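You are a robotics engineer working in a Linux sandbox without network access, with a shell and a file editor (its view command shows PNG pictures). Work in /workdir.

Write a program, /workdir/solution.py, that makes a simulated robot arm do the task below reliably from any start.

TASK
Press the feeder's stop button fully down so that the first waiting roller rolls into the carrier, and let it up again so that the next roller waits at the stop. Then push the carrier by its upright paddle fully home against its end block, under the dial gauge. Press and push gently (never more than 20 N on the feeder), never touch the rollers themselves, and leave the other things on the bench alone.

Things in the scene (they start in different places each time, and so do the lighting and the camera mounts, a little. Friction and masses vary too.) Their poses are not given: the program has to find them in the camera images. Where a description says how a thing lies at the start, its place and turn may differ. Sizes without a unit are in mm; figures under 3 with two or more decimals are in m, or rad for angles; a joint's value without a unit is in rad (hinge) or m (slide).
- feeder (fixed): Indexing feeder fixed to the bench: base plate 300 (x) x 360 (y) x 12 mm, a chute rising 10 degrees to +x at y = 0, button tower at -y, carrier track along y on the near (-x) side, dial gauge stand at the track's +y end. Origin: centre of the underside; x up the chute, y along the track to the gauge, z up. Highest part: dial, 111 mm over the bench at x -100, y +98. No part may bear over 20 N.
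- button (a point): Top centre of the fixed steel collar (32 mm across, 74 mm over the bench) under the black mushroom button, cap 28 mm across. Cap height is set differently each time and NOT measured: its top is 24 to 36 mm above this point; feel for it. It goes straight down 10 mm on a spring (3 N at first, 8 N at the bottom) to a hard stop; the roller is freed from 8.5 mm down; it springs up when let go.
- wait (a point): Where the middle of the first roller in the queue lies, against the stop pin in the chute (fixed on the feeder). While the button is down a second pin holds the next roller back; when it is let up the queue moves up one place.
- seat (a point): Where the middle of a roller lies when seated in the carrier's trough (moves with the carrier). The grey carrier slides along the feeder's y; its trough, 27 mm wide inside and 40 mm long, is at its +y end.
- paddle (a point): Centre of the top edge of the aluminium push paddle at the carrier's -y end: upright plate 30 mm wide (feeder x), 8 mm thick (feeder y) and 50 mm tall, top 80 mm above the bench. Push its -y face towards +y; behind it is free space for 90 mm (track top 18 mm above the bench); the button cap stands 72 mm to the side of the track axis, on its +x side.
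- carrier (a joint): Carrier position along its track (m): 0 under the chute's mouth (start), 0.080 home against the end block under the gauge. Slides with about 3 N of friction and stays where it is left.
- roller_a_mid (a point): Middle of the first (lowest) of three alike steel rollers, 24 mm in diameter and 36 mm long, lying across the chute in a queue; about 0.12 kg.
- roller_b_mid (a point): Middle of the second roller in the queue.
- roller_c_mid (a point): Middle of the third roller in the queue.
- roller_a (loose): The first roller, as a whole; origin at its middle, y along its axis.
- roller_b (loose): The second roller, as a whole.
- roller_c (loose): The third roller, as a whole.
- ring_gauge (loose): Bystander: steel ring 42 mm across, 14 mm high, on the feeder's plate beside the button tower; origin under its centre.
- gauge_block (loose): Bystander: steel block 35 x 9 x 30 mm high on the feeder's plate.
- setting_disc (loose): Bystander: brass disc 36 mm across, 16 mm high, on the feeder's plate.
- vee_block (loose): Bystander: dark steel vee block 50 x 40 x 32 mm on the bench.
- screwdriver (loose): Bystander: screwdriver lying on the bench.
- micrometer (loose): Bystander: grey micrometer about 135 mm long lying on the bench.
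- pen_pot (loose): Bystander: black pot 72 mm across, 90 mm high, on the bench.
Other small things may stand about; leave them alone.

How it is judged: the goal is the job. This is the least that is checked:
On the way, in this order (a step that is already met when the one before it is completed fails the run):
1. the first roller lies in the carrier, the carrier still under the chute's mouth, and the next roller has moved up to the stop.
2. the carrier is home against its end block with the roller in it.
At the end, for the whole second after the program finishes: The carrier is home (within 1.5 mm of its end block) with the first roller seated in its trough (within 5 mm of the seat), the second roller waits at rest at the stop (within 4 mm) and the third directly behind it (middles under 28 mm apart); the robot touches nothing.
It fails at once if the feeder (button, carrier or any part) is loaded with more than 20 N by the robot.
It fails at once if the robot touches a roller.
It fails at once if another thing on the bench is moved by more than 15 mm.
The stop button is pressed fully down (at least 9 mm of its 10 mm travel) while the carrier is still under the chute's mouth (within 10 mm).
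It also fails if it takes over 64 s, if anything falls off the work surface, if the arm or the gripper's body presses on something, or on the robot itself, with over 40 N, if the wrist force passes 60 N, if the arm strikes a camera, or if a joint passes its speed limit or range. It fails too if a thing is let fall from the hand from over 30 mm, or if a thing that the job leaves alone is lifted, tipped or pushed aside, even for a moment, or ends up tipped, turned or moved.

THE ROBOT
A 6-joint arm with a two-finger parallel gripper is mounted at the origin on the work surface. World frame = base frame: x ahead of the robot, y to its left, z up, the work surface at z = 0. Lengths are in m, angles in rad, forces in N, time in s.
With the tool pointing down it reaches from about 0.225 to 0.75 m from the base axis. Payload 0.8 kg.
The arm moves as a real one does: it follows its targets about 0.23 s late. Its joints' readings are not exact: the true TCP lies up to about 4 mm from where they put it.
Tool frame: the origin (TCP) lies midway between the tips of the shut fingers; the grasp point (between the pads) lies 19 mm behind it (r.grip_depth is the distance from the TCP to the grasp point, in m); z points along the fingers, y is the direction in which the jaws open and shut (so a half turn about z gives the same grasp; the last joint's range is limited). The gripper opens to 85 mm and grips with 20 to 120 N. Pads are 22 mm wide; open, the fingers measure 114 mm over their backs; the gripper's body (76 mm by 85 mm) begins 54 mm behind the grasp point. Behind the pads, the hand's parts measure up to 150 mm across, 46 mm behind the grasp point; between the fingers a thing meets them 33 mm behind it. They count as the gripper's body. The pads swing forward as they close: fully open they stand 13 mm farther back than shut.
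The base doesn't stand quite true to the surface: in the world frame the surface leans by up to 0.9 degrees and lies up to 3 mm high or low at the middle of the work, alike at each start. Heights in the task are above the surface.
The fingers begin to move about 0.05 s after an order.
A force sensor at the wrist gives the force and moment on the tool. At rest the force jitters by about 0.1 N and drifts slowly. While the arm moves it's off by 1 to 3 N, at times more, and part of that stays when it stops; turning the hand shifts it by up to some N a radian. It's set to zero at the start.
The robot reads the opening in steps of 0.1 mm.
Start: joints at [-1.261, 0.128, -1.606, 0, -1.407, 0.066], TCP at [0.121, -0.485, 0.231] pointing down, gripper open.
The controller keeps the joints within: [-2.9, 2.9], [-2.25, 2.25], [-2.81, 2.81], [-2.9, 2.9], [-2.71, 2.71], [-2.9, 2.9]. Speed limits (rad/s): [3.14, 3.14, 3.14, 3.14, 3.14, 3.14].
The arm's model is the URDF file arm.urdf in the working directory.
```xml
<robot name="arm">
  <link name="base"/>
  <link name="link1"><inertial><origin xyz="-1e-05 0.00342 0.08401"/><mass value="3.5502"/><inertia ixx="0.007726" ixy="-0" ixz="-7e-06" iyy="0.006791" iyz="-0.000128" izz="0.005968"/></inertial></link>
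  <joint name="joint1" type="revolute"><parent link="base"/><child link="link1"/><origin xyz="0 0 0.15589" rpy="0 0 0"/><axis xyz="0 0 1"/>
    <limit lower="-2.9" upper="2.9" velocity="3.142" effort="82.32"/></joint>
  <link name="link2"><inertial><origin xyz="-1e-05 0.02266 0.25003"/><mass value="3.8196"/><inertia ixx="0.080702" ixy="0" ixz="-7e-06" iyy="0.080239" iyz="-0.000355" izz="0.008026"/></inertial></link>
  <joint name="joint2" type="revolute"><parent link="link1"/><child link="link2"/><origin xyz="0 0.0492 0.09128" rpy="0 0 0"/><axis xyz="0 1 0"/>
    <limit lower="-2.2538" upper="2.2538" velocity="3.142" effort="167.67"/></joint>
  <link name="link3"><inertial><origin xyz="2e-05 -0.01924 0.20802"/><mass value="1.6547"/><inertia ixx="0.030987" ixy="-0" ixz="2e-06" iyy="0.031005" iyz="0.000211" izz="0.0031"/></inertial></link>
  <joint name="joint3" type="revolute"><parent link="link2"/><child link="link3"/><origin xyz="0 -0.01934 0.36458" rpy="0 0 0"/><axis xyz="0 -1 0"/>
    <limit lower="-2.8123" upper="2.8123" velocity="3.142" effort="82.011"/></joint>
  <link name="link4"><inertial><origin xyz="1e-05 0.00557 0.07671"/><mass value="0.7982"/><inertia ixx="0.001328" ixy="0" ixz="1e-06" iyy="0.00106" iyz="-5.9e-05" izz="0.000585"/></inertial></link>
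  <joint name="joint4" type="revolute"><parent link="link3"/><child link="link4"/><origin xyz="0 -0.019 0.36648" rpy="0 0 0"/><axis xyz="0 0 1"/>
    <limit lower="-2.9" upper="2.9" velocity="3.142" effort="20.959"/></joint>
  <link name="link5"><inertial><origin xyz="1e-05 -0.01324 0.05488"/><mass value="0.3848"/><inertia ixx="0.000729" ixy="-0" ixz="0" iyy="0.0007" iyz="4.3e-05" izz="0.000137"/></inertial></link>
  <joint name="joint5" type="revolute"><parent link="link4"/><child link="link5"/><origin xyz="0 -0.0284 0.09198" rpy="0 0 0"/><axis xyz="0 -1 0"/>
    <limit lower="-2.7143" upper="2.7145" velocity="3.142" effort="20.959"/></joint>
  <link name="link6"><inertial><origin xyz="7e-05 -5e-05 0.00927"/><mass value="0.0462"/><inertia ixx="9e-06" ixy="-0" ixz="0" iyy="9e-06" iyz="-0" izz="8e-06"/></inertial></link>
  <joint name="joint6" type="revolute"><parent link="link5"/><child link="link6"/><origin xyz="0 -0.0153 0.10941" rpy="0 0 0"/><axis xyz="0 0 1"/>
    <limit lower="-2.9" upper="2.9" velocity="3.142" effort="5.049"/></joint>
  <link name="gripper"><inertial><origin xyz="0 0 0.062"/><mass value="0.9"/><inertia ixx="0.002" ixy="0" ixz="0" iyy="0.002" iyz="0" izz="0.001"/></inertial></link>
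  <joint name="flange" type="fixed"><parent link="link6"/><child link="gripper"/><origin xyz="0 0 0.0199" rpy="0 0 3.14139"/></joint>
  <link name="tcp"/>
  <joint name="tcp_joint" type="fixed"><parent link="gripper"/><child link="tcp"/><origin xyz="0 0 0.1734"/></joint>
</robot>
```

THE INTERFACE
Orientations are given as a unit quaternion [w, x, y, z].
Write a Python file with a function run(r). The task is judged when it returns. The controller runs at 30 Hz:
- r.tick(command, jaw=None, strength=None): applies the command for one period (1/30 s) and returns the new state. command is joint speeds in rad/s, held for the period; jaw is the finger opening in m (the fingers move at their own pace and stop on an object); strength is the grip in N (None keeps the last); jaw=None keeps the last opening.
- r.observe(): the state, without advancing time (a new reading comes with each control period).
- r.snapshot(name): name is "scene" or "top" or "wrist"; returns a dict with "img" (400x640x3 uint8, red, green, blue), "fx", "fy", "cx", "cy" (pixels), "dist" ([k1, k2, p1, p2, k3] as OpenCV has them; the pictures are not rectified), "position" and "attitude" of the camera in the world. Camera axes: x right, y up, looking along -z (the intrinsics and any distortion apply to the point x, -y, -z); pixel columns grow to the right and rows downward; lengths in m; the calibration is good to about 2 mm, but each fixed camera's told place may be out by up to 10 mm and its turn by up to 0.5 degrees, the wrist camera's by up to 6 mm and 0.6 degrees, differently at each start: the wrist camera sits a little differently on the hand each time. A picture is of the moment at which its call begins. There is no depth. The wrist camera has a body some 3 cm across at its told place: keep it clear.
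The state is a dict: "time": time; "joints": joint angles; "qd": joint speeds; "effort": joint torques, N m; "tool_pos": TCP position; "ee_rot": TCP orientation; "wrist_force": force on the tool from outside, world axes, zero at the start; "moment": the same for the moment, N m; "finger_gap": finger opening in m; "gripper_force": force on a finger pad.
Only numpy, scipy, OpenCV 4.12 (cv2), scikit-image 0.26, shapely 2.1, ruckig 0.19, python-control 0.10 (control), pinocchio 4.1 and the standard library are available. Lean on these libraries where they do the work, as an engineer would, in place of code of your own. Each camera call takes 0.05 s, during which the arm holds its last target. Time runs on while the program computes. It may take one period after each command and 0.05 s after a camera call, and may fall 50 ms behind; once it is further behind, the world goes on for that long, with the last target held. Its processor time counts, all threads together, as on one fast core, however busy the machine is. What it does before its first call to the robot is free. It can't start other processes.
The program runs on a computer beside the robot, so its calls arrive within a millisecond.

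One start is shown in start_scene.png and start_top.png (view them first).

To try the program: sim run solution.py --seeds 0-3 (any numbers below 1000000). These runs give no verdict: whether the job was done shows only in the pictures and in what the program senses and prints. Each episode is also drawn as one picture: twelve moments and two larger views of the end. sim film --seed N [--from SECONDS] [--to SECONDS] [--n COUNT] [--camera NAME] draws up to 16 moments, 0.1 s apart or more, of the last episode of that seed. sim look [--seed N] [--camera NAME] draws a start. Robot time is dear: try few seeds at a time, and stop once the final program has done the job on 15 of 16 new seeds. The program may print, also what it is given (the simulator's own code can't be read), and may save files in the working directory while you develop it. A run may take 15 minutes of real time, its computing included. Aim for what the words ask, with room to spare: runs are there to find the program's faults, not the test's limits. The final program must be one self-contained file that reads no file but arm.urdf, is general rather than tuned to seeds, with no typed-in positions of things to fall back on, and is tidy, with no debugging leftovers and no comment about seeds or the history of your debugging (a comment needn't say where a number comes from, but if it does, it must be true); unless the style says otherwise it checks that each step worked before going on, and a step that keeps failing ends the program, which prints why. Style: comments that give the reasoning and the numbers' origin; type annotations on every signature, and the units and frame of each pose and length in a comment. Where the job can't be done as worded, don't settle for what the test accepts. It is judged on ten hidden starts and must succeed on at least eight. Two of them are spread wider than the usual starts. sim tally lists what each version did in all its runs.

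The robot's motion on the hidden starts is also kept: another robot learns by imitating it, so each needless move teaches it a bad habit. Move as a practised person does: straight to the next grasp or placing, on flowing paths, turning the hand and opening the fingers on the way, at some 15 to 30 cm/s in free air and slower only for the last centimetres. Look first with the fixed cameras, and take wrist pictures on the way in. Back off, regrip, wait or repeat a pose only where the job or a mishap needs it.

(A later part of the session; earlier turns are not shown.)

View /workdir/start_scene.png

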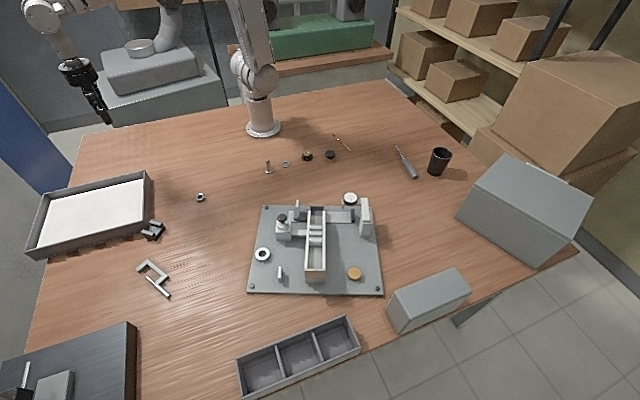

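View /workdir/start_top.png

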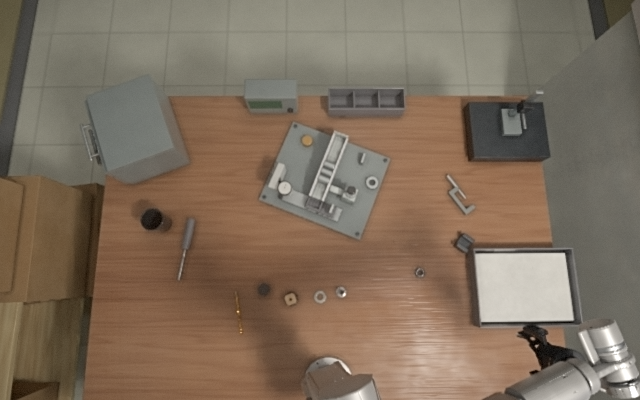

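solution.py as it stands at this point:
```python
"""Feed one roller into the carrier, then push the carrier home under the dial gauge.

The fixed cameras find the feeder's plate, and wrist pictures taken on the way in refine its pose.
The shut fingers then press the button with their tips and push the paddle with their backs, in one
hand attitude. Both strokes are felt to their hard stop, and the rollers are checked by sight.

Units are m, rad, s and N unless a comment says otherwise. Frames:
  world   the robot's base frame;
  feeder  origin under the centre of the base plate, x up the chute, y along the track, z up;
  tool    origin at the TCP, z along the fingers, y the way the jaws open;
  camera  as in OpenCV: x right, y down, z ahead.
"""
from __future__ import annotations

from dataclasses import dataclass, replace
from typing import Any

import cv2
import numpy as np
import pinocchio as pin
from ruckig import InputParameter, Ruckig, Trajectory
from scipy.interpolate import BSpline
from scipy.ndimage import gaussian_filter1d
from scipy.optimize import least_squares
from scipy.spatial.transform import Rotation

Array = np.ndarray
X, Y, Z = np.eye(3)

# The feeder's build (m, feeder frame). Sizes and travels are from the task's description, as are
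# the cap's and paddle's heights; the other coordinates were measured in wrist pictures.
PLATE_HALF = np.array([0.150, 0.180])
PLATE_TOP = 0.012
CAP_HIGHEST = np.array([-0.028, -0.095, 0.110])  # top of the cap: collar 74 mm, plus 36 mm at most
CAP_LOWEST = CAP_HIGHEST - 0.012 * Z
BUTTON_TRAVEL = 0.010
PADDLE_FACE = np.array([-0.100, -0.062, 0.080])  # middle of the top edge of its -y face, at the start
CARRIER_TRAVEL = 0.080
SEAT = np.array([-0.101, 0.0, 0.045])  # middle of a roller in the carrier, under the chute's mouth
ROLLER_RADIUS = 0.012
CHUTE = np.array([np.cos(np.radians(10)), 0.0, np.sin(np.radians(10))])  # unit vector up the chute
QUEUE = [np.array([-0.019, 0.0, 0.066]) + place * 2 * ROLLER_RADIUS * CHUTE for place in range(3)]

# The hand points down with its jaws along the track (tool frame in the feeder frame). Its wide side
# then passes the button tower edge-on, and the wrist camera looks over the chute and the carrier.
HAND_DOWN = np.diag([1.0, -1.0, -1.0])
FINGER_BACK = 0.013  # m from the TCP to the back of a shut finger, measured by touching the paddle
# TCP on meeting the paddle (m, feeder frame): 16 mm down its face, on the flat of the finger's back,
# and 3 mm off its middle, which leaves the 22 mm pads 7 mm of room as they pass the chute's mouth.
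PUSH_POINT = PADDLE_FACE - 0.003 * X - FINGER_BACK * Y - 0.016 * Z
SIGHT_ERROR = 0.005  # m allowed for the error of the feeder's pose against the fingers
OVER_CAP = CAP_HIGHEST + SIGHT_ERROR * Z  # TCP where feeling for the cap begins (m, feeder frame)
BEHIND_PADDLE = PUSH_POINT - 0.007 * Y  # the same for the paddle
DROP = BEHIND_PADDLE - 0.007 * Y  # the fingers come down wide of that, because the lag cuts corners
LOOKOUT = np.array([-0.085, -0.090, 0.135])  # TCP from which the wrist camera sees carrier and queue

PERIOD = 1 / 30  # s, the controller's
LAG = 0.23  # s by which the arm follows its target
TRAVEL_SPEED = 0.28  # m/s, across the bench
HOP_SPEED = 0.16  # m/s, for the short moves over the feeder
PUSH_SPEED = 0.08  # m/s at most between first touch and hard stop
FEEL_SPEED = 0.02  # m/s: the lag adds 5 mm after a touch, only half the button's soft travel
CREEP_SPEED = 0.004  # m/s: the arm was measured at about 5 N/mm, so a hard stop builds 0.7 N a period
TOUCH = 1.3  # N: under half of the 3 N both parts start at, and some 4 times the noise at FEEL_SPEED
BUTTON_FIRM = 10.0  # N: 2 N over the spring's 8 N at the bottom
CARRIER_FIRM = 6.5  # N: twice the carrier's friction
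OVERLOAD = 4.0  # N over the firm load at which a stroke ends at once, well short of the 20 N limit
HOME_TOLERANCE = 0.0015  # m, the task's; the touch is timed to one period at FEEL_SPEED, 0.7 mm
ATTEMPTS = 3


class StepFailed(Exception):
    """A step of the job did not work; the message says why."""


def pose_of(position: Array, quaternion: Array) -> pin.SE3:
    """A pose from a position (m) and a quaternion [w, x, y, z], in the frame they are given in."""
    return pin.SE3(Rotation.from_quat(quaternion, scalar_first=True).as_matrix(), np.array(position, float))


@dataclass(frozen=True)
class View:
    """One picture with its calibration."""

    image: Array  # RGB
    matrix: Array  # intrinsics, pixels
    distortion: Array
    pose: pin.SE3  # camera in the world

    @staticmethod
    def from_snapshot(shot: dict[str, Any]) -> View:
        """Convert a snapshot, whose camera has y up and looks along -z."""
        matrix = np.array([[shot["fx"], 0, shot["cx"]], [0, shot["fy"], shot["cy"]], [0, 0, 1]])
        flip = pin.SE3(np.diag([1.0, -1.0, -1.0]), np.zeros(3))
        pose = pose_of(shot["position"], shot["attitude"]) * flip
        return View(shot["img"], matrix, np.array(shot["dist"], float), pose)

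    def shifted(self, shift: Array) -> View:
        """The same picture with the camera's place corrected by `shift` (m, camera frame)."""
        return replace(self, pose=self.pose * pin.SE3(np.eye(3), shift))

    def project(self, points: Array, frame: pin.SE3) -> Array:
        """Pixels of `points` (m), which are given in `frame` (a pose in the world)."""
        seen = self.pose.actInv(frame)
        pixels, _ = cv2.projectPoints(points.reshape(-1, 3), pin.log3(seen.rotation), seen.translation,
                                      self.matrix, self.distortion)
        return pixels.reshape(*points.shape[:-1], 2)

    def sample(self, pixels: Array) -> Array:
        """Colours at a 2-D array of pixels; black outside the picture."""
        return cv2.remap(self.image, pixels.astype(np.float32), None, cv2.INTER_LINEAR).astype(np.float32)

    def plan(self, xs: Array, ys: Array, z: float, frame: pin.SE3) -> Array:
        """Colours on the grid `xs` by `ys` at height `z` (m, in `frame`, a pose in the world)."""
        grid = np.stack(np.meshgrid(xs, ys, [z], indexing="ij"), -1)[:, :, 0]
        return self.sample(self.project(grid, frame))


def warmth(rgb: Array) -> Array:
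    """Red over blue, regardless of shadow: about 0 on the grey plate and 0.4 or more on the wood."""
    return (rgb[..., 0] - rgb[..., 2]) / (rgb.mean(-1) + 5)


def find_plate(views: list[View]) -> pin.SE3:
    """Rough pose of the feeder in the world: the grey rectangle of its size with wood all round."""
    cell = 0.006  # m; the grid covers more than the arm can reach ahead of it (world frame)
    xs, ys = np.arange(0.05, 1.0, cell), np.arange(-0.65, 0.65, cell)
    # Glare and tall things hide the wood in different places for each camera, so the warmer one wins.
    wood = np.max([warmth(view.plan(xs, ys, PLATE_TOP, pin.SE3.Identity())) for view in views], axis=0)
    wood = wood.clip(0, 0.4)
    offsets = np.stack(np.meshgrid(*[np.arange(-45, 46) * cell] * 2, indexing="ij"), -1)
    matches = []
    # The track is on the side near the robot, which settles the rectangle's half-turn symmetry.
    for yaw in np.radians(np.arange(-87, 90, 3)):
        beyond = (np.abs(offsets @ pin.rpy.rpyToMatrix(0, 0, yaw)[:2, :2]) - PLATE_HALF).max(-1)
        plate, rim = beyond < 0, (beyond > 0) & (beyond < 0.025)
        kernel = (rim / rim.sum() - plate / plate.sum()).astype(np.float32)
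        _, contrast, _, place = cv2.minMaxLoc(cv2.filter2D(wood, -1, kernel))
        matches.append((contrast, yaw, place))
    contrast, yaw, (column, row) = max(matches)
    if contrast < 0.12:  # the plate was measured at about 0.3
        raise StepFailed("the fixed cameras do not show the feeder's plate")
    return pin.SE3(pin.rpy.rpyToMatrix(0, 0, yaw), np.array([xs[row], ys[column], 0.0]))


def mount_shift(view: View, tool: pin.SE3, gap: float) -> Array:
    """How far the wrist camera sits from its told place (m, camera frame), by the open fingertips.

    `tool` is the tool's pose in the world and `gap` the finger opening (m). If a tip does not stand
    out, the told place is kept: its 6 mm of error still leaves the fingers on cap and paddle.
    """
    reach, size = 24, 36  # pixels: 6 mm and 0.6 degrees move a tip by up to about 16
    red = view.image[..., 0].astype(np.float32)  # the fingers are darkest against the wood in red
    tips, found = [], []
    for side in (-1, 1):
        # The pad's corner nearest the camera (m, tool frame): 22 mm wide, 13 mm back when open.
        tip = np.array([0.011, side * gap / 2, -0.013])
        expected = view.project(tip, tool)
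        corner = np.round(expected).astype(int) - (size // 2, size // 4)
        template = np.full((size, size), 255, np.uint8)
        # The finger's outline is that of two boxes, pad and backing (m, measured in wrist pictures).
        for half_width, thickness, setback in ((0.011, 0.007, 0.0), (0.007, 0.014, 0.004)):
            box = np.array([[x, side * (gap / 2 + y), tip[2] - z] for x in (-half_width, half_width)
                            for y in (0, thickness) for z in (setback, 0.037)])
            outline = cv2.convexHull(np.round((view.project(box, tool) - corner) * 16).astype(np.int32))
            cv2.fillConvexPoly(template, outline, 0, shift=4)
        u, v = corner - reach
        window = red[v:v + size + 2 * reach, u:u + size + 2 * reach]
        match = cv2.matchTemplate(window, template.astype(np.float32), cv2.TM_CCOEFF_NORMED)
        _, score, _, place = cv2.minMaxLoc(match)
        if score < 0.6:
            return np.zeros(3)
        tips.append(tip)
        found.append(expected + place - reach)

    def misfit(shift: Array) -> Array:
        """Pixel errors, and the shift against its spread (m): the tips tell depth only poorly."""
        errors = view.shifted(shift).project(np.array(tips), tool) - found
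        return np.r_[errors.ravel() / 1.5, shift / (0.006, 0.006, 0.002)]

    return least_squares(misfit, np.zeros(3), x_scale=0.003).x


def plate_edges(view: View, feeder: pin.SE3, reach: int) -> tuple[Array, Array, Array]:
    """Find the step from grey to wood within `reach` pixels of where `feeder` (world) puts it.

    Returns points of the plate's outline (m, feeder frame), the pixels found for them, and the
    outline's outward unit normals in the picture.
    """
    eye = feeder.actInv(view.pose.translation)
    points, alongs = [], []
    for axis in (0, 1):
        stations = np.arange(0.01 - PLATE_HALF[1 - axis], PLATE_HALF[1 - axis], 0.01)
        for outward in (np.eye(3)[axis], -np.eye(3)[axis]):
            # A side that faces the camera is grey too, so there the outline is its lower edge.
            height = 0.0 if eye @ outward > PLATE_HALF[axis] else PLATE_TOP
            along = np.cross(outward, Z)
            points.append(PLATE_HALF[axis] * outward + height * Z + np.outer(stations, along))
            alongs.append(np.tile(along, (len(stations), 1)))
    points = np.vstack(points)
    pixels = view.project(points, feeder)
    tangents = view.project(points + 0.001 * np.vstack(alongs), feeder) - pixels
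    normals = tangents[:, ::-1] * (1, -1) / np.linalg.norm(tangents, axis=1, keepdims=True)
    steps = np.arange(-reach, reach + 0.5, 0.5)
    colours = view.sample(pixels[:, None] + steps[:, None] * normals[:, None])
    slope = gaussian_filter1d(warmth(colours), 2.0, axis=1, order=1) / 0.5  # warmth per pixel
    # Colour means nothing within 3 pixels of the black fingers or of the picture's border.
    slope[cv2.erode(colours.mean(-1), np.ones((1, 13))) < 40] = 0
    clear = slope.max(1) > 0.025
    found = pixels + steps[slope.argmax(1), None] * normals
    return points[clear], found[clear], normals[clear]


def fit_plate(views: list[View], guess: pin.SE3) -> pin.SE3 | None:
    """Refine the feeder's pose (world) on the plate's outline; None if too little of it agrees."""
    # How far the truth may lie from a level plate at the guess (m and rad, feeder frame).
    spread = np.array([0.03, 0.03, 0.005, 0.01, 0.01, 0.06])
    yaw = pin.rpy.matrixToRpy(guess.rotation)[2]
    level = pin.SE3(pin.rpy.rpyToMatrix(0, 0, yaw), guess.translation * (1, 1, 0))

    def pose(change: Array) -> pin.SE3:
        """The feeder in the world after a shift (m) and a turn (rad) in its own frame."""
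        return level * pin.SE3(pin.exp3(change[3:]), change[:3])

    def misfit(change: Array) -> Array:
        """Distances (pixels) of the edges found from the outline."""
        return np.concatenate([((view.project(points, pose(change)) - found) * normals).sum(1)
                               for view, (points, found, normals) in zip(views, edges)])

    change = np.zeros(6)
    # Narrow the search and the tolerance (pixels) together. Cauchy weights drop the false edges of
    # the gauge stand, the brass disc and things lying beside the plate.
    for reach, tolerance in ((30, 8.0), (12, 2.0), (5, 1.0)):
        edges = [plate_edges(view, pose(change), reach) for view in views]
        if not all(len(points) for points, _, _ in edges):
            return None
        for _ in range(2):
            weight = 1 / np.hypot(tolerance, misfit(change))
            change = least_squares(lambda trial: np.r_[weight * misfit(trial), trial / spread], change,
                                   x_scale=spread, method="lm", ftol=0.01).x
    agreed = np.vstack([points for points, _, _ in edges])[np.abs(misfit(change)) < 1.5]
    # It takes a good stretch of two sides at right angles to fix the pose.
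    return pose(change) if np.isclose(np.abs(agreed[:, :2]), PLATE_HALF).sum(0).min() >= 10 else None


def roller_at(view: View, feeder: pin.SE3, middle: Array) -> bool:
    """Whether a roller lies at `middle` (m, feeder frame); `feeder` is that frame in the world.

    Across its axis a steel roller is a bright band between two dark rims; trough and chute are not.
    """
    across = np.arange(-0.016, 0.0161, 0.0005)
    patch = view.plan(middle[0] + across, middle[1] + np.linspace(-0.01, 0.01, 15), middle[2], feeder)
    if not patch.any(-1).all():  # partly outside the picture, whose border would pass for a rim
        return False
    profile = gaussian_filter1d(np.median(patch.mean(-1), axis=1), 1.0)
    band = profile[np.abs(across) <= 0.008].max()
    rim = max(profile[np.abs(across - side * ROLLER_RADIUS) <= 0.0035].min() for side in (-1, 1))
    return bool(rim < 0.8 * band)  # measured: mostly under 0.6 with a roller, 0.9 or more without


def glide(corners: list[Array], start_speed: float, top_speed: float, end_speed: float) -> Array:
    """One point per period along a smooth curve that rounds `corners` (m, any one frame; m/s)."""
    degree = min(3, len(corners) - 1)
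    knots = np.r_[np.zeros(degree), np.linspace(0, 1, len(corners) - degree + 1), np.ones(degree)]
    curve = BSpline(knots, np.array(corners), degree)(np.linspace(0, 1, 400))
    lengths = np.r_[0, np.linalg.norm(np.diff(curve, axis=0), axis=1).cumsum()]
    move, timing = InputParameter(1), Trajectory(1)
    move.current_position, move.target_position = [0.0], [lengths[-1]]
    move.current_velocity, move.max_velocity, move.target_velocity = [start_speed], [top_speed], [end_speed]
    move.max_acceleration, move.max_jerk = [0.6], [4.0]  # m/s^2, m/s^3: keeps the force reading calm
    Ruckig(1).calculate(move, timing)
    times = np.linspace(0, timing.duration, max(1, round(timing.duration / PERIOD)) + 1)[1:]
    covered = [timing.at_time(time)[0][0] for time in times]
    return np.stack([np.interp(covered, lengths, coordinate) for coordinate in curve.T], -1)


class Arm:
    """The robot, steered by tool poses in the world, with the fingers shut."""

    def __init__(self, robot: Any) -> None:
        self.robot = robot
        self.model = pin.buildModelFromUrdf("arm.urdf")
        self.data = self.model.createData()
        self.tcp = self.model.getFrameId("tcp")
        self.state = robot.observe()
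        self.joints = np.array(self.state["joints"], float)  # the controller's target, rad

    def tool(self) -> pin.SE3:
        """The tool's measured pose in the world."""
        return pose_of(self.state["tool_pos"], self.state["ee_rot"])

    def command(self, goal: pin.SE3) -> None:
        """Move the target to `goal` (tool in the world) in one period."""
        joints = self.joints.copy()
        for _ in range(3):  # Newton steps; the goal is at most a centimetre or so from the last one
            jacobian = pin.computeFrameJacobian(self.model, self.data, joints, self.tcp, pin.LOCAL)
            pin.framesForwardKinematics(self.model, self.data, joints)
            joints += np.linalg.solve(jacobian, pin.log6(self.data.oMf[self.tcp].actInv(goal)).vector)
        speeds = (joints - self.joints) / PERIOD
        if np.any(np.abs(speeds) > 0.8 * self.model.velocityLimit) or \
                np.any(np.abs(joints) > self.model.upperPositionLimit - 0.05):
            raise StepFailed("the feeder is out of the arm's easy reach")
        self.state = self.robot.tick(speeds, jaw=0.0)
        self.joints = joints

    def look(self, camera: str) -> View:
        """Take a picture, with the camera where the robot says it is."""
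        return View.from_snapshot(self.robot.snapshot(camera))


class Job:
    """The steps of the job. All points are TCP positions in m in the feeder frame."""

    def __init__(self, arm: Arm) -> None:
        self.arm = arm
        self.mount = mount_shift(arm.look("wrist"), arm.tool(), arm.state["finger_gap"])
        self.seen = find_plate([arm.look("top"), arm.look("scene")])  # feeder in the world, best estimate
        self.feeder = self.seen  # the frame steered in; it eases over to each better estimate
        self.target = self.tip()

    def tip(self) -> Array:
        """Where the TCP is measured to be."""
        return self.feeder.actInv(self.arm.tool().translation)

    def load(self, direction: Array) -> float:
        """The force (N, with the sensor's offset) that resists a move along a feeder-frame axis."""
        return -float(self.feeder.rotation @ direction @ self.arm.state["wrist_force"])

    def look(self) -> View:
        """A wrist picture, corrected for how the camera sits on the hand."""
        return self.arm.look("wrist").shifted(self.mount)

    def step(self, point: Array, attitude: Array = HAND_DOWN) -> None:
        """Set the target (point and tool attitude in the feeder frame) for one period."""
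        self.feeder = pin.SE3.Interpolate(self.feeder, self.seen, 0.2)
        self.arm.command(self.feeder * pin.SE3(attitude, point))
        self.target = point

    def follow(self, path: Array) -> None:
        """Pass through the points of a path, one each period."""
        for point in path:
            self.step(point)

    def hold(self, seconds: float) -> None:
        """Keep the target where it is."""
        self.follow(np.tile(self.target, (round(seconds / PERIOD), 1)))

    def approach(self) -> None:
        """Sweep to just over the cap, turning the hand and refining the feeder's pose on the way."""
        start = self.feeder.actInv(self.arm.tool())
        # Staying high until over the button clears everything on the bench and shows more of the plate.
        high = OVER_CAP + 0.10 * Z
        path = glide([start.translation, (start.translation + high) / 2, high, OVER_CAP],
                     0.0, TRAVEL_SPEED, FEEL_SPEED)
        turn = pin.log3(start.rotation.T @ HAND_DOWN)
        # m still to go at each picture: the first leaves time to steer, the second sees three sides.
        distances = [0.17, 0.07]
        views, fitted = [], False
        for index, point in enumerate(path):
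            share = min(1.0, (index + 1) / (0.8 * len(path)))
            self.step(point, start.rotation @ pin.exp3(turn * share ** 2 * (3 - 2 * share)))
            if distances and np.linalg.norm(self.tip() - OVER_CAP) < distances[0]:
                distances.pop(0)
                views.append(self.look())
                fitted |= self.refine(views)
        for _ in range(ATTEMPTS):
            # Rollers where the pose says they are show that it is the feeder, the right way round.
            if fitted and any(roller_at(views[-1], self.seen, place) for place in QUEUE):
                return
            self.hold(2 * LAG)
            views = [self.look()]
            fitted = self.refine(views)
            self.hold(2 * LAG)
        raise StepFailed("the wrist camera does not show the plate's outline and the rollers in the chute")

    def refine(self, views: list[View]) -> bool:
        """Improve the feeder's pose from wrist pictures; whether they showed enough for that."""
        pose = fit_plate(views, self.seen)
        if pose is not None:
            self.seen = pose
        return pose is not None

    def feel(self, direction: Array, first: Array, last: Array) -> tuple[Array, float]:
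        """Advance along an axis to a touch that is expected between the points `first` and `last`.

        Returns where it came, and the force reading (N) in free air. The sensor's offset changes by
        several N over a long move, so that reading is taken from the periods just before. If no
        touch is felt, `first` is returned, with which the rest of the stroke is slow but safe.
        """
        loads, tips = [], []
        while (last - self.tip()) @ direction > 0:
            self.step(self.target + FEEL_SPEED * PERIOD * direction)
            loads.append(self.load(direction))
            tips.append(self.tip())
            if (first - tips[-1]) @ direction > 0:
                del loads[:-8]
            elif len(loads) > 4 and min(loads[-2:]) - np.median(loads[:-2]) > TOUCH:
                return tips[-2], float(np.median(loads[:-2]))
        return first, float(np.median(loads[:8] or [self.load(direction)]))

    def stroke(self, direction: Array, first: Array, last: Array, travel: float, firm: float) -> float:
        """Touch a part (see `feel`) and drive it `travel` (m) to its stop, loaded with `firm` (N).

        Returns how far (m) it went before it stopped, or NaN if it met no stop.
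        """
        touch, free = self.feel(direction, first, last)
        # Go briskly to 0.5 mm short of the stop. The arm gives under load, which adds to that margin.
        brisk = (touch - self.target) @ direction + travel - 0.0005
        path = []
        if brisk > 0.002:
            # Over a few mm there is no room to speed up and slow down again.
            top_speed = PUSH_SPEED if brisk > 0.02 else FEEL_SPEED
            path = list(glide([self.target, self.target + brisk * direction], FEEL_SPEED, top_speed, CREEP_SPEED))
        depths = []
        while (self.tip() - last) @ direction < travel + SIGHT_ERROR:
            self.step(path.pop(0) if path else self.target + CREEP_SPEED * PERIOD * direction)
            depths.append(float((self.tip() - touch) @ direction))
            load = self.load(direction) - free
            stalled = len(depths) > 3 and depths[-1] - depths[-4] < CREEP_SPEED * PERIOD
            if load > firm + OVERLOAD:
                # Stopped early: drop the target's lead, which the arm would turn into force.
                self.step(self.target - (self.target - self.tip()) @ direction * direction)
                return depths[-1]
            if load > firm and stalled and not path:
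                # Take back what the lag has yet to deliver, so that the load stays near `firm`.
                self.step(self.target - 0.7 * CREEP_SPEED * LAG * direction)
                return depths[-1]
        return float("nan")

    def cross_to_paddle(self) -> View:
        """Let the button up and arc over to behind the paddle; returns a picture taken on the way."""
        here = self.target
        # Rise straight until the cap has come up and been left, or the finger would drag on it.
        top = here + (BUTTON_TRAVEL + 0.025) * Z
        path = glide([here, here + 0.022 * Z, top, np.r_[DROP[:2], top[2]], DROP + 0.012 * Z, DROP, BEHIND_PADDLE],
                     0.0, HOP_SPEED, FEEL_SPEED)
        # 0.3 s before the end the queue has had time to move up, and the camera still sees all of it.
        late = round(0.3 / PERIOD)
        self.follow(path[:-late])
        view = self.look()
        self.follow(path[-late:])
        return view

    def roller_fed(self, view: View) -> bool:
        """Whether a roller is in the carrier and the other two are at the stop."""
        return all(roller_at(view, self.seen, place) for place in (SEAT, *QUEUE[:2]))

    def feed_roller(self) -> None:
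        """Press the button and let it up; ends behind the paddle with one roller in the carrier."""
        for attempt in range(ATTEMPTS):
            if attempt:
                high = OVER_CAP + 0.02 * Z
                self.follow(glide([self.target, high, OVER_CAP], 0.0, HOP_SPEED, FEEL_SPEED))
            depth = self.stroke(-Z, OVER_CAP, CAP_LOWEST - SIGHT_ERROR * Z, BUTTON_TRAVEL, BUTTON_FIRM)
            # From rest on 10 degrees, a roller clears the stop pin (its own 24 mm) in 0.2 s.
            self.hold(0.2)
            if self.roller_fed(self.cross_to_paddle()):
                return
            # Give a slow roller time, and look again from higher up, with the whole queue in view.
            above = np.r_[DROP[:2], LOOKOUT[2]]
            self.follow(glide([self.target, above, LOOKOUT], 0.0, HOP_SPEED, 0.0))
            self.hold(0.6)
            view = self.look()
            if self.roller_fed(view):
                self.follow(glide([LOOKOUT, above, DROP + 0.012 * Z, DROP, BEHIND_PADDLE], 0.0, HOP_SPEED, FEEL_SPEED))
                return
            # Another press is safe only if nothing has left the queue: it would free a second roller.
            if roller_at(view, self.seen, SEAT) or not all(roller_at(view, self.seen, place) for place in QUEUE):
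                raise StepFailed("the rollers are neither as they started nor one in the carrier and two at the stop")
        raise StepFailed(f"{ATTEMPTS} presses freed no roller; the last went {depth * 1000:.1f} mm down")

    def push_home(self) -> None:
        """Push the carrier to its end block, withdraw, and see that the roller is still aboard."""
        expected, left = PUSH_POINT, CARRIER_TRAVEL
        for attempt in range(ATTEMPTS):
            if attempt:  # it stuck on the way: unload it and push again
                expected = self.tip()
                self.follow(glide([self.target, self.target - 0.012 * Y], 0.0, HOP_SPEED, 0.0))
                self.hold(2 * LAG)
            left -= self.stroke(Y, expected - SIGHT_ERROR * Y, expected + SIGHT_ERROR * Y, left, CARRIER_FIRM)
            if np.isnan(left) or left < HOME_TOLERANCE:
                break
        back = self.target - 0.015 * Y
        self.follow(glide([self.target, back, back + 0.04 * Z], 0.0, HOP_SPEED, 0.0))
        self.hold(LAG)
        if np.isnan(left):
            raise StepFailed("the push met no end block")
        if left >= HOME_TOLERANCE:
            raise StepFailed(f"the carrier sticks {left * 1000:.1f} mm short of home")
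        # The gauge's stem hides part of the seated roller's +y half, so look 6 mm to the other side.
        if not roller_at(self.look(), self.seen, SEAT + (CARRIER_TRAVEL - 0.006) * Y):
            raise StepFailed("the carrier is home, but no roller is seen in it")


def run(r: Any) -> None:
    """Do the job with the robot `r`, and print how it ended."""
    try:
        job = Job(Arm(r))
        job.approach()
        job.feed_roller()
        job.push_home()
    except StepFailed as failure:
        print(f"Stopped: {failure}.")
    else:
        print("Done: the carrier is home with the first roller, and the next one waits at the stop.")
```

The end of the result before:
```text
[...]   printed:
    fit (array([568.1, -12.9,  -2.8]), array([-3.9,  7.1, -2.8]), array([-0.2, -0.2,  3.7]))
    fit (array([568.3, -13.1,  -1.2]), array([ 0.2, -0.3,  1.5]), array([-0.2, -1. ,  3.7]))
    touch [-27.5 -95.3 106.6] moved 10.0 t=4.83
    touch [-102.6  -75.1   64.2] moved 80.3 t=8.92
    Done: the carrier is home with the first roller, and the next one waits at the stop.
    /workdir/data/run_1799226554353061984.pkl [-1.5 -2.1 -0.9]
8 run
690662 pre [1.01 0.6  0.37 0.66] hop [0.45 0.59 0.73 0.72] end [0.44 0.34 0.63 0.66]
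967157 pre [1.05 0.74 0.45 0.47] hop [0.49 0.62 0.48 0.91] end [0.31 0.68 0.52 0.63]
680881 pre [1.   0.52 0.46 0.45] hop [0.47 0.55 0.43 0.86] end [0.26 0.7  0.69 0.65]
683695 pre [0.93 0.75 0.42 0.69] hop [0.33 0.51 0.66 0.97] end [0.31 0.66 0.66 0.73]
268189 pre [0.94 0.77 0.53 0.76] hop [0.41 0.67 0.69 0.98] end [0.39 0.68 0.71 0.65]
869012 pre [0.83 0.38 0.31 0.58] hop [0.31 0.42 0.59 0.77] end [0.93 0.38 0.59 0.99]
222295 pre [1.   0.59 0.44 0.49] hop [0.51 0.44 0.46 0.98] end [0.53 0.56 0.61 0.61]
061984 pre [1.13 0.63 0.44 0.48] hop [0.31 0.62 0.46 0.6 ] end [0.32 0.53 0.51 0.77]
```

```bash
cd /workdir; cat > dev/pat.py <<'E'
import sys;sys.path.insert(0,'.')
from solution import *
import pickle,glob
rows=[]
for f in sorted(glob.glob('data/run_*'))[-int(sys.argv[1]):]:
    d=pickle.load(open(f,'rb'));F=pin.SE3(d['seen']);V=[View.from_snapshot(p).shifted(d['mount']) for p in d['pics'][3:]];r=[]
    for v in (V[1],V[2],V[-1]):
        xs=np.arange(-.125,.05,.0003);ys=np.arange(-.025,.025,.0003)
        z=np.where(xs<-.075,.045,.066+(xs+.019)*.176)
        G=np.stack(np.broadcast_arrays(xs[None],ys[:,None],z[None]),-1)
        o=np.ascontiguousarray(v.sample(v.project(G,F)).astype('u1')[...,::-1])
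        pr=np.median(o[50:117].mean(-1),0);cv2.polylines(o,[np.c_[np.arange(len(pr)),166-pr*.64].astype('i4')],False,(0,200,0))
        for m in (SEAT,*QUEUE):
            for k in(-1,1):u=int((m[0]+k*.012+.125)/.0003);cv2.line(o,(u,0),(u,20),(0,0,255))
        r.append(o)
    print(f[-10:-4],[[roller_at(v,F,m) for m in (SEAT,*QUEUE)] for v in V[2:4]])
    rows.append(cv2.hconcat(r))
cv2.imwrite('/tmp/z.png',cv2.vconcat(rows))
E
python dev/pat.py 8
```

View /tmp/z.png

```text
690662 [[True, True, True, False], [False, True, True, False]]
967157 [[True, True, True, False], [True, True, True, False]]
680881 [[True, True, True, False], [False, True, True, False]]
683695 [[False, True, True, False], [True, True, True, False]]
268189 [[True, True, True, False], [False, True, True, False]]
869012 [[False, True, True, False], [False, True, True, False]]
222295 [[True, True, True, False], [False, True, True, False]]
061984 [[True, True, True, False], [False, True, True, False]]
```

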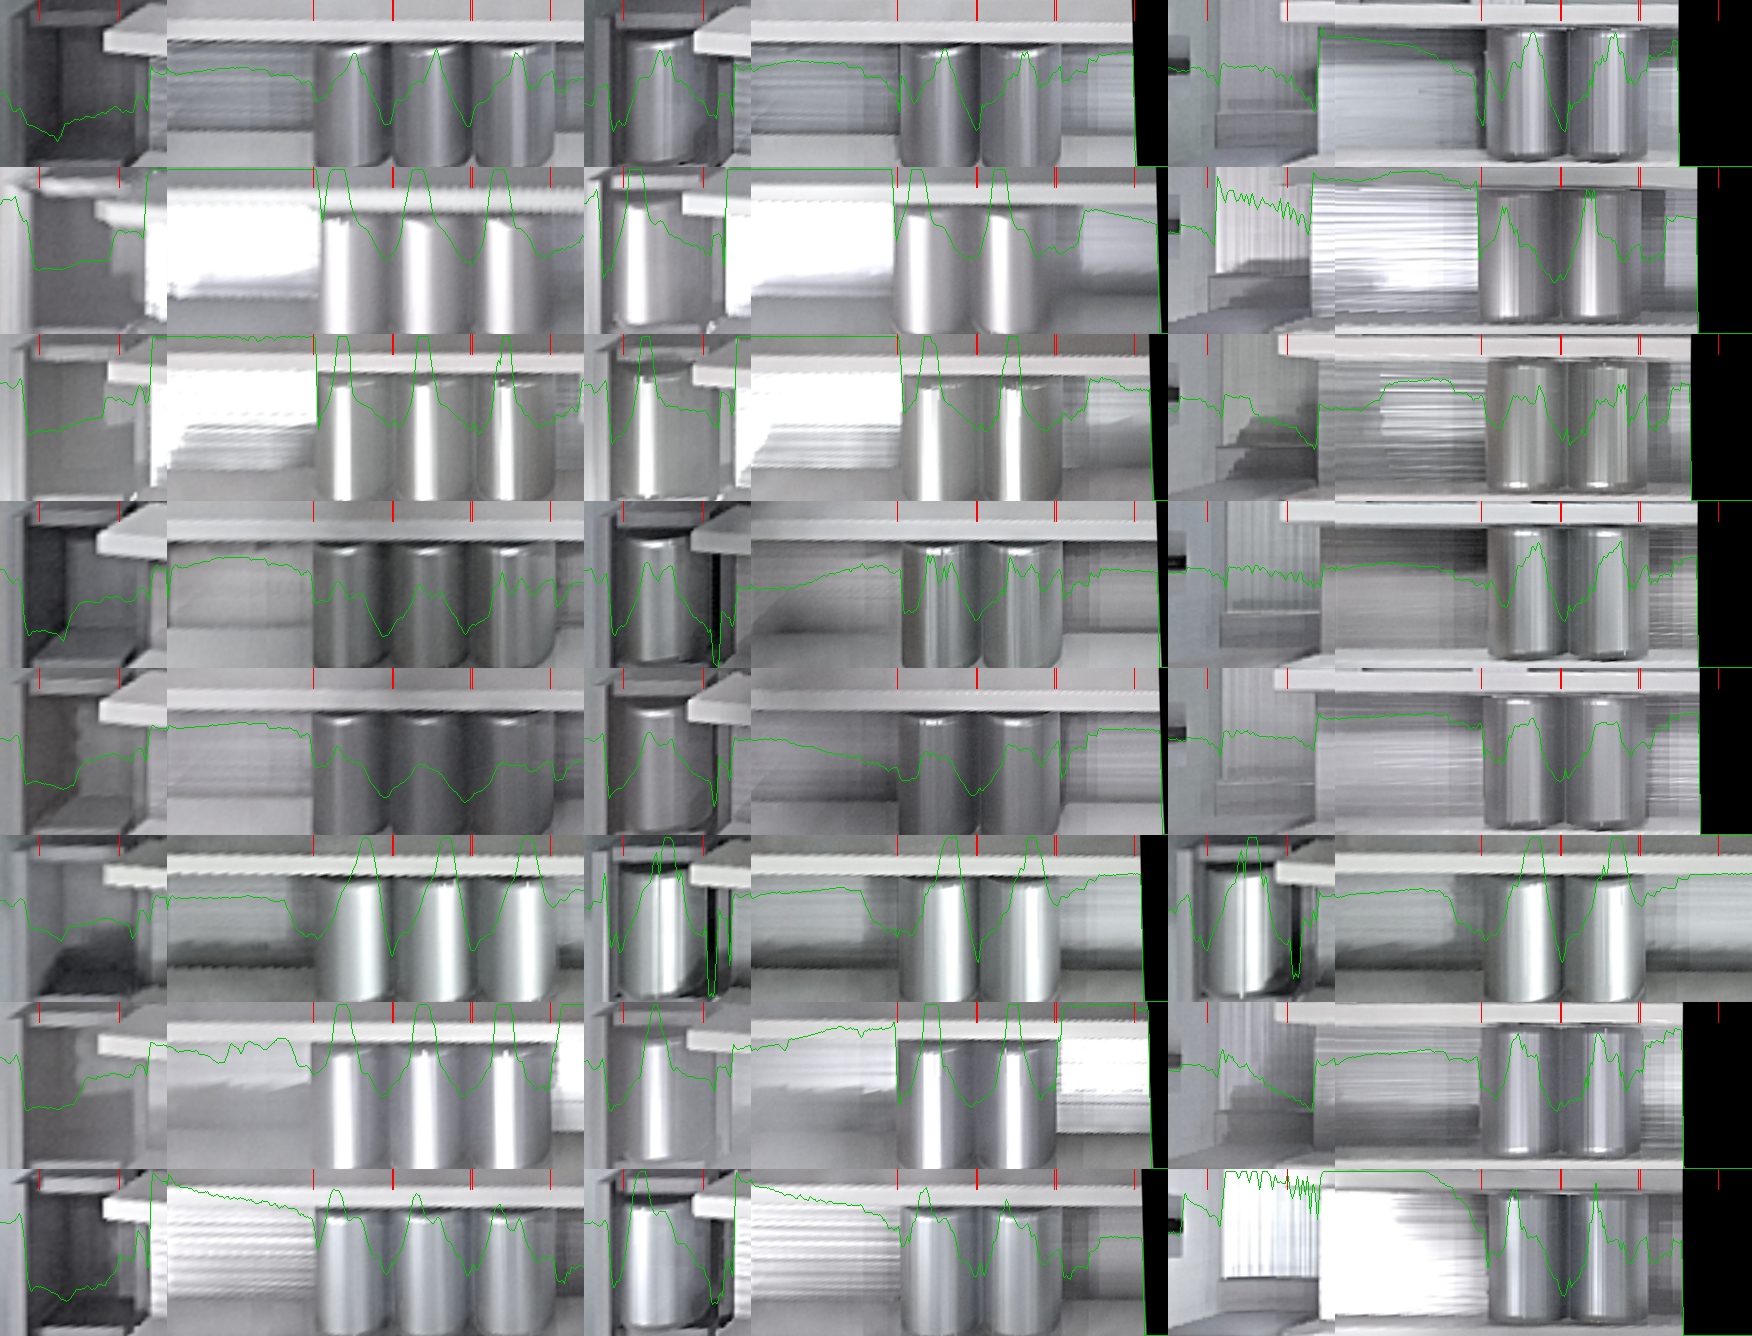

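```bash
cd /workdir; python - <<'E'
s=open('solution.py').read()
def rep(a,b):
    global s
    assert s.count(a)==1,a
    s=s.replace(a,b)
a=s.index('def roller_at');b=s.index('def glide')
s=s[:a]+'''def shading(view: View, feeder: pin.SE3, bands: list[Array], rims: list[Array]) -> float:
    """Brightness of the lightest of `rims` over that of the dullest of `bands`.

    Across its axis a steel roller is a bright band between dark rims, which trough and chute are
    not. The points are in m in the feeder frame, and `feeder` is that frame in the world.
    """
    def profile(point: Array, reach: float) -> Array:
        """Brightness within `reach` (m) of `point` across the rollers; the median along them."""
        patch = view.plan(point[0] + np.arange(-reach, reach, 0.0005), point[1] + np.linspace(-0.01, 0.01, 15),
                          point[2], feeder)
        return gaussian_filter1d(np.median(patch.mean(-1), axis=1), 1.0)

    # The band wanders with the light; a rim is out by no more than the pose is.
    band = min(profile(point, 0.008).max() for point in bands)
    rim = max(profile(point, 0.0035).min() for point in rims)
    return float((rim + 1) / (band + 1))  # 1 where all is black, as outside the picture


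def roller_seated(view: View, feeder: pin.SE3, middle: Array) -> bool:
    """Whether a roller lies in the trough at `middle` (m, feeder frame; `feeder` in the world)."""
    return shading(view, feeder, [middle], [middle - ROLLER_RADIUS * X, middle + ROLLER_RADIUS * X]) < ROLLER_SHADING


def rollers_queued(view: View, feeder: pin.SE3, count: int) -> bool:
    """Whether the queue's first `count` places are filled, by the crevices between the rollers."""
    middles = QUEUE[:count]
    return shading(view, feeder, middles, [middle + ROLLER_RADIUS * CHUTE for middle in middles[:-1]]) < ROLLER_SHADING


'''+s[b:]
rep("any(roller_at(views[-1], self.seen, place) for place in QUEUE)","rollers_queued(views[-1], self.seen, 2)")
rep("all(roller_at(view, self.seen, place) for place in (SEAT, *QUEUE[:2]))","roller_seated(view, self.seen, SEAT) and rollers_queued(view, self.seen, 2)")
rep("roller_at(view, self.seen, SEAT) or not all(roller_at(view, self.seen, place) for place in QUEUE)","roller_seated(view, self.seen, SEAT) or not rollers_queued(view, self.seen, 3)")
rep("roller_at(self.look()","roller_seated(self.look()")
rep("for place in range(3)]\n","for place in range(3)]\nROLLER_SHADING = 0.75  # see `shading`: measured at 0.6 or less on rollers, over 0.8 in the empty trough\n")
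rep("LOOKOUT = np.array([-0.085, -0.090, 0.135])","LOOKOUT = np.array([-0.080, -0.090, 0.140])")
open('solution.py','w').write(s)
E
cat > dev/sc.py <<'E'
import sys;sys.path.insert(0,'.')
from solution import *
import pickle,glob
np.set_printoptions(precision=2,suppress=True,linewidth=170)
seat=lambda v,F,m:shading(v,F,[m],[m-.012*X,m+.012*X])
q=lambda v,F,n,o=0:shading(v,F,[m+o for m in QUEUE[:n]],[m+o+.012*CHUTE for m in QUEUE[:n-1]])
print('       pre:seat(neg) q2 q3 | hop: seat q2 q3(neg) q2-shifted(neg) | end seat')
for f in sorted(glob.glob('data/run_*'))[-int(sys.argv[1]):]:
    d=pickle.load(open(f,'rb'));F=pin.SE3(d['seen']);V=[View.from_snapshot(p).shifted(d['mount']) for p in d['pics'][3:]]
    print(f[-10:-4],len(V),np.array([seat(V[1],F,SEAT),q(V[1],F,2),q(V[1],F,3)]),np.array([seat(V[2],F,SEAT),q(V[2],F,2),q(V[2],F,3),q(V[2],F,2,-.012*CHUTE)]),round(seat(V[-1],F,SEAT+.074*Y),2))
E
python dev/sc.py 12
```

```text
       pre:seat(neg) q2 q3 | hop: seat q2 q3(neg) q2-shifted(neg) | end seat
286096 4 [1.03 0.27 0.29] [0.33 0.25 0.66 1.11] 0.23
364531 4 [1.21 0.37 0.37] [0.17 0.38 0.54 0.75] 0.16
159362 4 [0.99 0.3  0.3 ] [0.33 0.27 0.59 1.13] 0.2
757157 8 [0.93 0.35 0.35] [1.18 0.28 0.3  0.44] 0.18
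690662 4 [1.01 0.38 0.38] [0.45 0.34 0.73 0.95] 0.45
967157 4 [1.07 0.45 0.45] [0.49 0.45 0.65 0.61] 0.33
680881 4 [1.02 0.46 0.46] [0.47 0.42 0.57 0.84] 0.23
683695 5 [0.93 0.39 0.43] [0.32 0.46 0.73 0.87] 0.31
268189 4 [0.93 0.53 0.53] [0.42 0.48 0.75 1.04] 0.41
869012 4 [0.85 0.3  0.32] [0.32 0.27 0.76 1.19] 0.93
222295 4 [1.   0.44 0.44] [0.49 0.38 0.46 0.88] 0.53
061984 4 [1.15 0.45 0.48] [0.31 0.46 0.61 0.92] 0.32
```

```bash
cd /workdir; python - <<'E'
s=open('solution.py').read()
def rep(a,b):
    global s
    assert s.count(a)==1,a
    s=s.replace(a,b)
a=s.index('def roller_seated');b=s.index('def glide')
s=s[:a]+'''def roller_at(view: View, feeder: pin.SE3, middle: Array) -> bool:
    """Whether a roller lies at `middle` (m, feeder frame); `feeder` is that frame in the world."""
    return shading(view, feeder, [middle], [middle - ROLLER_RADIUS * X, middle + ROLLER_RADIUS * X]) < ROLLER_SHADING


def pair_waiting(view: View, feeder: pin.SE3) -> bool:
    """Whether two rollers wait at the stop; the crevice between them is dark in any light."""
    return shading(view, feeder, QUEUE[:2], [(QUEUE[0] + QUEUE[1]) / 2]) < ROLLER_SHADING


'''+s[b:]
rep("rollers_queued(views[-1], self.seen, 2)","pair_waiting(views[-1], self.seen)")
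rep("rollers_queued(view, self.seen, 2)","pair_waiting(view, self.seen)")
rep("rollers_queued(view, self.seen, 3)","roller_at(view, self.seen, QUEUE[2])")
s=s.replace("roller_seated","roller_at")
rep("ROLLER_SHADING = 0.75  # see `shading`: measured at 0.6 or less on rollers, over 0.8 in the empty trough","ROLLER_SHADING = 0.75  # see `shading`: measured at about 0.4 on a seated roller, 1.0 in the empty trough")
open('solution.py','w').write(s)
E
cat solution.py dev/rec.py > dev/_run.py; sim run dev/_run.py --seeds 200-207 | grep -v -e drawn -e printed; python dev/sc.py 8
```

```text
seed 200: ran (10.7 s, 0.12 s of it while the program computed)
  peaks (forces smoothed over 0.04 s; joint_speed as a share of its limit): {'wrist_N': 11.94, 'joint_speed': 0.2}
    fit (array([572.3, -59. ,  -3.3]), array([ 6.3,  3. , -3.3]), array([-0.1, -0. , -3.9]))
    fit (array([572.8, -59.8,  -1.4]), array([ 0.5, -0.9,  1.9]), array([-0.4, -0.9, -4. ]))
    touch [-27.5 -95.6 112.5] moved 9.5 t=4.33
    touch [-102.5  -76.6   64.2] moved 80.2 t=8.38
    Done: the carrier is home with the first roller, and the next one waits at the stop.
    /workdir/data/run_1799226633824287946.pkl [ 1.5 -1.1 -0.9]
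seed 201: ran (11.21 s, 0.12 s of it while the program computed)
  peaks (forces smoothed over 0.04 s; joint_speed as a share of its limit): {'wrist_N': 12.68, 'joint_speed': 0.2}
    fit (array([570. , -48.1,  -6.3]), array([  4. , -10.1,  -6.3]), array([ -0.6,  -0.2, -20.6]))
    fit (array([570.3, -48.3,  -3.3]), array([ 0.3, -0.2,  3. ]), array([ -0.5,  -0.7, -20.6]))
    touch [-27.5 -95.  105.2] moved 9.9 t=4.81
    touch [-103.1  -74.4   64.1] moved 80.4 t=8.89
    Done: the carrier is home with the first roller, and the next one waits at the stop.
    /workdir/data/run_1799226633342474792.pkl [ 1.  -3.6 -0.9]
seed 202: ran (11.71 s, 0.12 s of it while the program computed)
  peaks (forces smoothed over 0.04 s; joint_speed as a share of its limit): {'wrist_N': 12.3, 'joint_speed': 0.19}
    fit (array([683. ,   9.3,  -4. ]), array([ 3. , -0.7, -4. ]), array([-0.4, -0.1, -1.9]))
    fit (array([683.3,   9.6,  -1.8]), array([0.3, 0.3, 2.2]), array([-0.5, -0.6, -1.8]))
    touch [-27.5 -95.3 108.1] moved 9.8 t=5.21
    touch [-102.5  -73.9   64.4] moved 80.2 t=9.39
    Done: the carrier is home with the first roller, and the next one waits at the stop.
    /workdir/data/run_1799226633387338014.pkl [ 2.5 -7.  -1.7]
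seed 203: ran (11.55 s, 0.13 s of it while the program computed)
  peaks (forces smoothed over 0.04 s; joint_speed as a share of its limit): {'wrist_N': 11.6, 'joint_speed': 0.22}
    fit (array([592. , 129.6,  -4.9]), array([  8. , -18.4,  -4.9]), array([-0.2, -0.3, 15.9]))
    fit (array([591.8, 129.7,  -4.7]), array([-0.2,  0.1,  0.2]), array([-0.4, -0.8, 16. ]))
    touch [-27.5 -95.4 111.8] moved 9.7 t=5.08
    touch [-102.6  -75.1   64. ] moved 80.3 t=9.23
    Done: the carrier is home with the first roller, and the next one waits at the stop.
    /workdir/data/run_1799226634557261940.pkl [-0.7 -2.8 -3.2]
seed 204: ran (11.63 s, 0.12 s of it while the program computed)
  peaks (forces smoothed over 0.04 s; joint_speed as a share of its limit): {'wrist_N': 11.78, 'joint_speed': 0.18}
    fit (array([673.4, -81.7,  -1.9]), array([-0.6, -1.7, -1.9]), array([-0.1, -0.1,  2.5]))
    fit (array([673.3, -81.5,  -1.3]), array([-0. ,  0.2,  0.6]), array([-0.1, -0.6,  2.5]))
    touch [-27.6 -95.3 107.3] moved 10.1 t=5.13
    touch [-102.5  -74.2   64.4] moved 80.1 t=9.32
    Done: the carrier is home with the first roller, and the next one waits at the stop.
    /workdir/data/run_1799226650880755736.pkl [ 1.5 -3.3 -0.9]
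seed 205: ran (12.07 s, 0.12 s of it while the program computed)
  peaks (forces smoothed over 0.04 s; joint_speed as a share of its limit): {'wrist_N': 11.95, 'joint_speed': 0.2}
    fit (array([683.3,  36.1,  -3. ]), array([ 9.3, -9.9, -3. ]), array([-0.2, -0.1,  3.1]))
    fit (array([683.4,  36.5,  -0.9]), array([0.1, 0.4, 2.2]), array([-0.3, -0.7,  3.2]))
    touch [-27.6 -95.2 103.9] moved 9.9 t=5.50
    touch [-102.7  -73.9   63.9] moved 80.2 t=9.75
    Done: the carrier is home with the first roller, and the next one waits at the stop.
    /workdir/data/run_1799226653329020517.pkl [ 2.9 -0.1  1.9]
seed 206: ran (10.7 s, 0.12 s of it while the program computed)
  peaks (forces smoothed over 0.04 s; joint_speed as a share of its limit): {'wrist_N': 12.49, 'joint_speed': 0.18}
    fit (array([ 613.2, -196.8,   -3. ]), array([ 5.2, -2.8, -3. ]), array([ -0.1,  -0.1, -34.3]))
    fit (array([ 6.136e+02, -1.982e+02,  1.000e-01]), array([ 0.4, -1.5,  3.1]), array([ -0.5,  -0.8, -34.3]))
    touch [-27.4 -95.2 110.8] moved 10.1 t=4.40
    touch [-103.1  -76.1   64.2] moved 80.1 t=8.38
    Done: the carrier is home with the first roller, and the next one waits at the stop.
    /workdir/data/run_1799226652867110497.pkl [ 0.2 -0.1 -0.5]
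seed 207: ran (11.37 s, 0.12 s of it while the program computed)
  peaks (forces smoothed over 0.04 s; joint_speed as a share of its limit): {'wrist_N': 11.97, 'joint_speed': 0.2}
    fit (array([ 6.499e+02, -3.830e+01, -2.000e-01]), array([11.9, -6.3, -0.2]), array([ -0.2,  -0.1, -26.1]))
    fit (array([649.8, -38.5,   1.4]), array([-0.1, -0.2,  1.5]), array([ -0.1,  -0.6, -26.2]))
    touch [-27.5 -95.  105.9] moved 10.1 t=5.03
    touch [-102.7  -75.7   64.4] moved 80.2 t=9.05
    Done: the carrier is home with the first roller, and the next one waits at the stop.
    /workdir/data/run_1799226653019646786.pkl [3.4 0.7 0.9]
8 run
       pre:seat(neg) q2 q3 | hop: seat q2 q3(neg) q2-shifted(neg) | end seat
474792 4 [0.91 0.6  0.63] [0.38 0.67 0.8  0.89] 0.36
338014 4 [0.74 0.27 0.27] [0.24 0.28 0.45 0.76] 0.23
287946 4 [1.05 0.46 0.47] [0.36 0.4  0.64 0.96] 0.37
261940 4 [0.97 0.52 0.55] [0.32 0.53 0.7  0.74] 0.34
755736 4 [0.9  0.28 0.28] [0.36 0.28 0.76 1.08] 0.37
110497 4 [1.19 0.52 0.55] [0.43 0.5  0.77 1.04] 0.42
646786 4 [0.88 0.29 0.33] [0.36 0.32 0.84 0.99] 0.26
020517 4 [0.92 0.29 0.31] [0.36 0.3  0.8  1.1 ] 0.31
```

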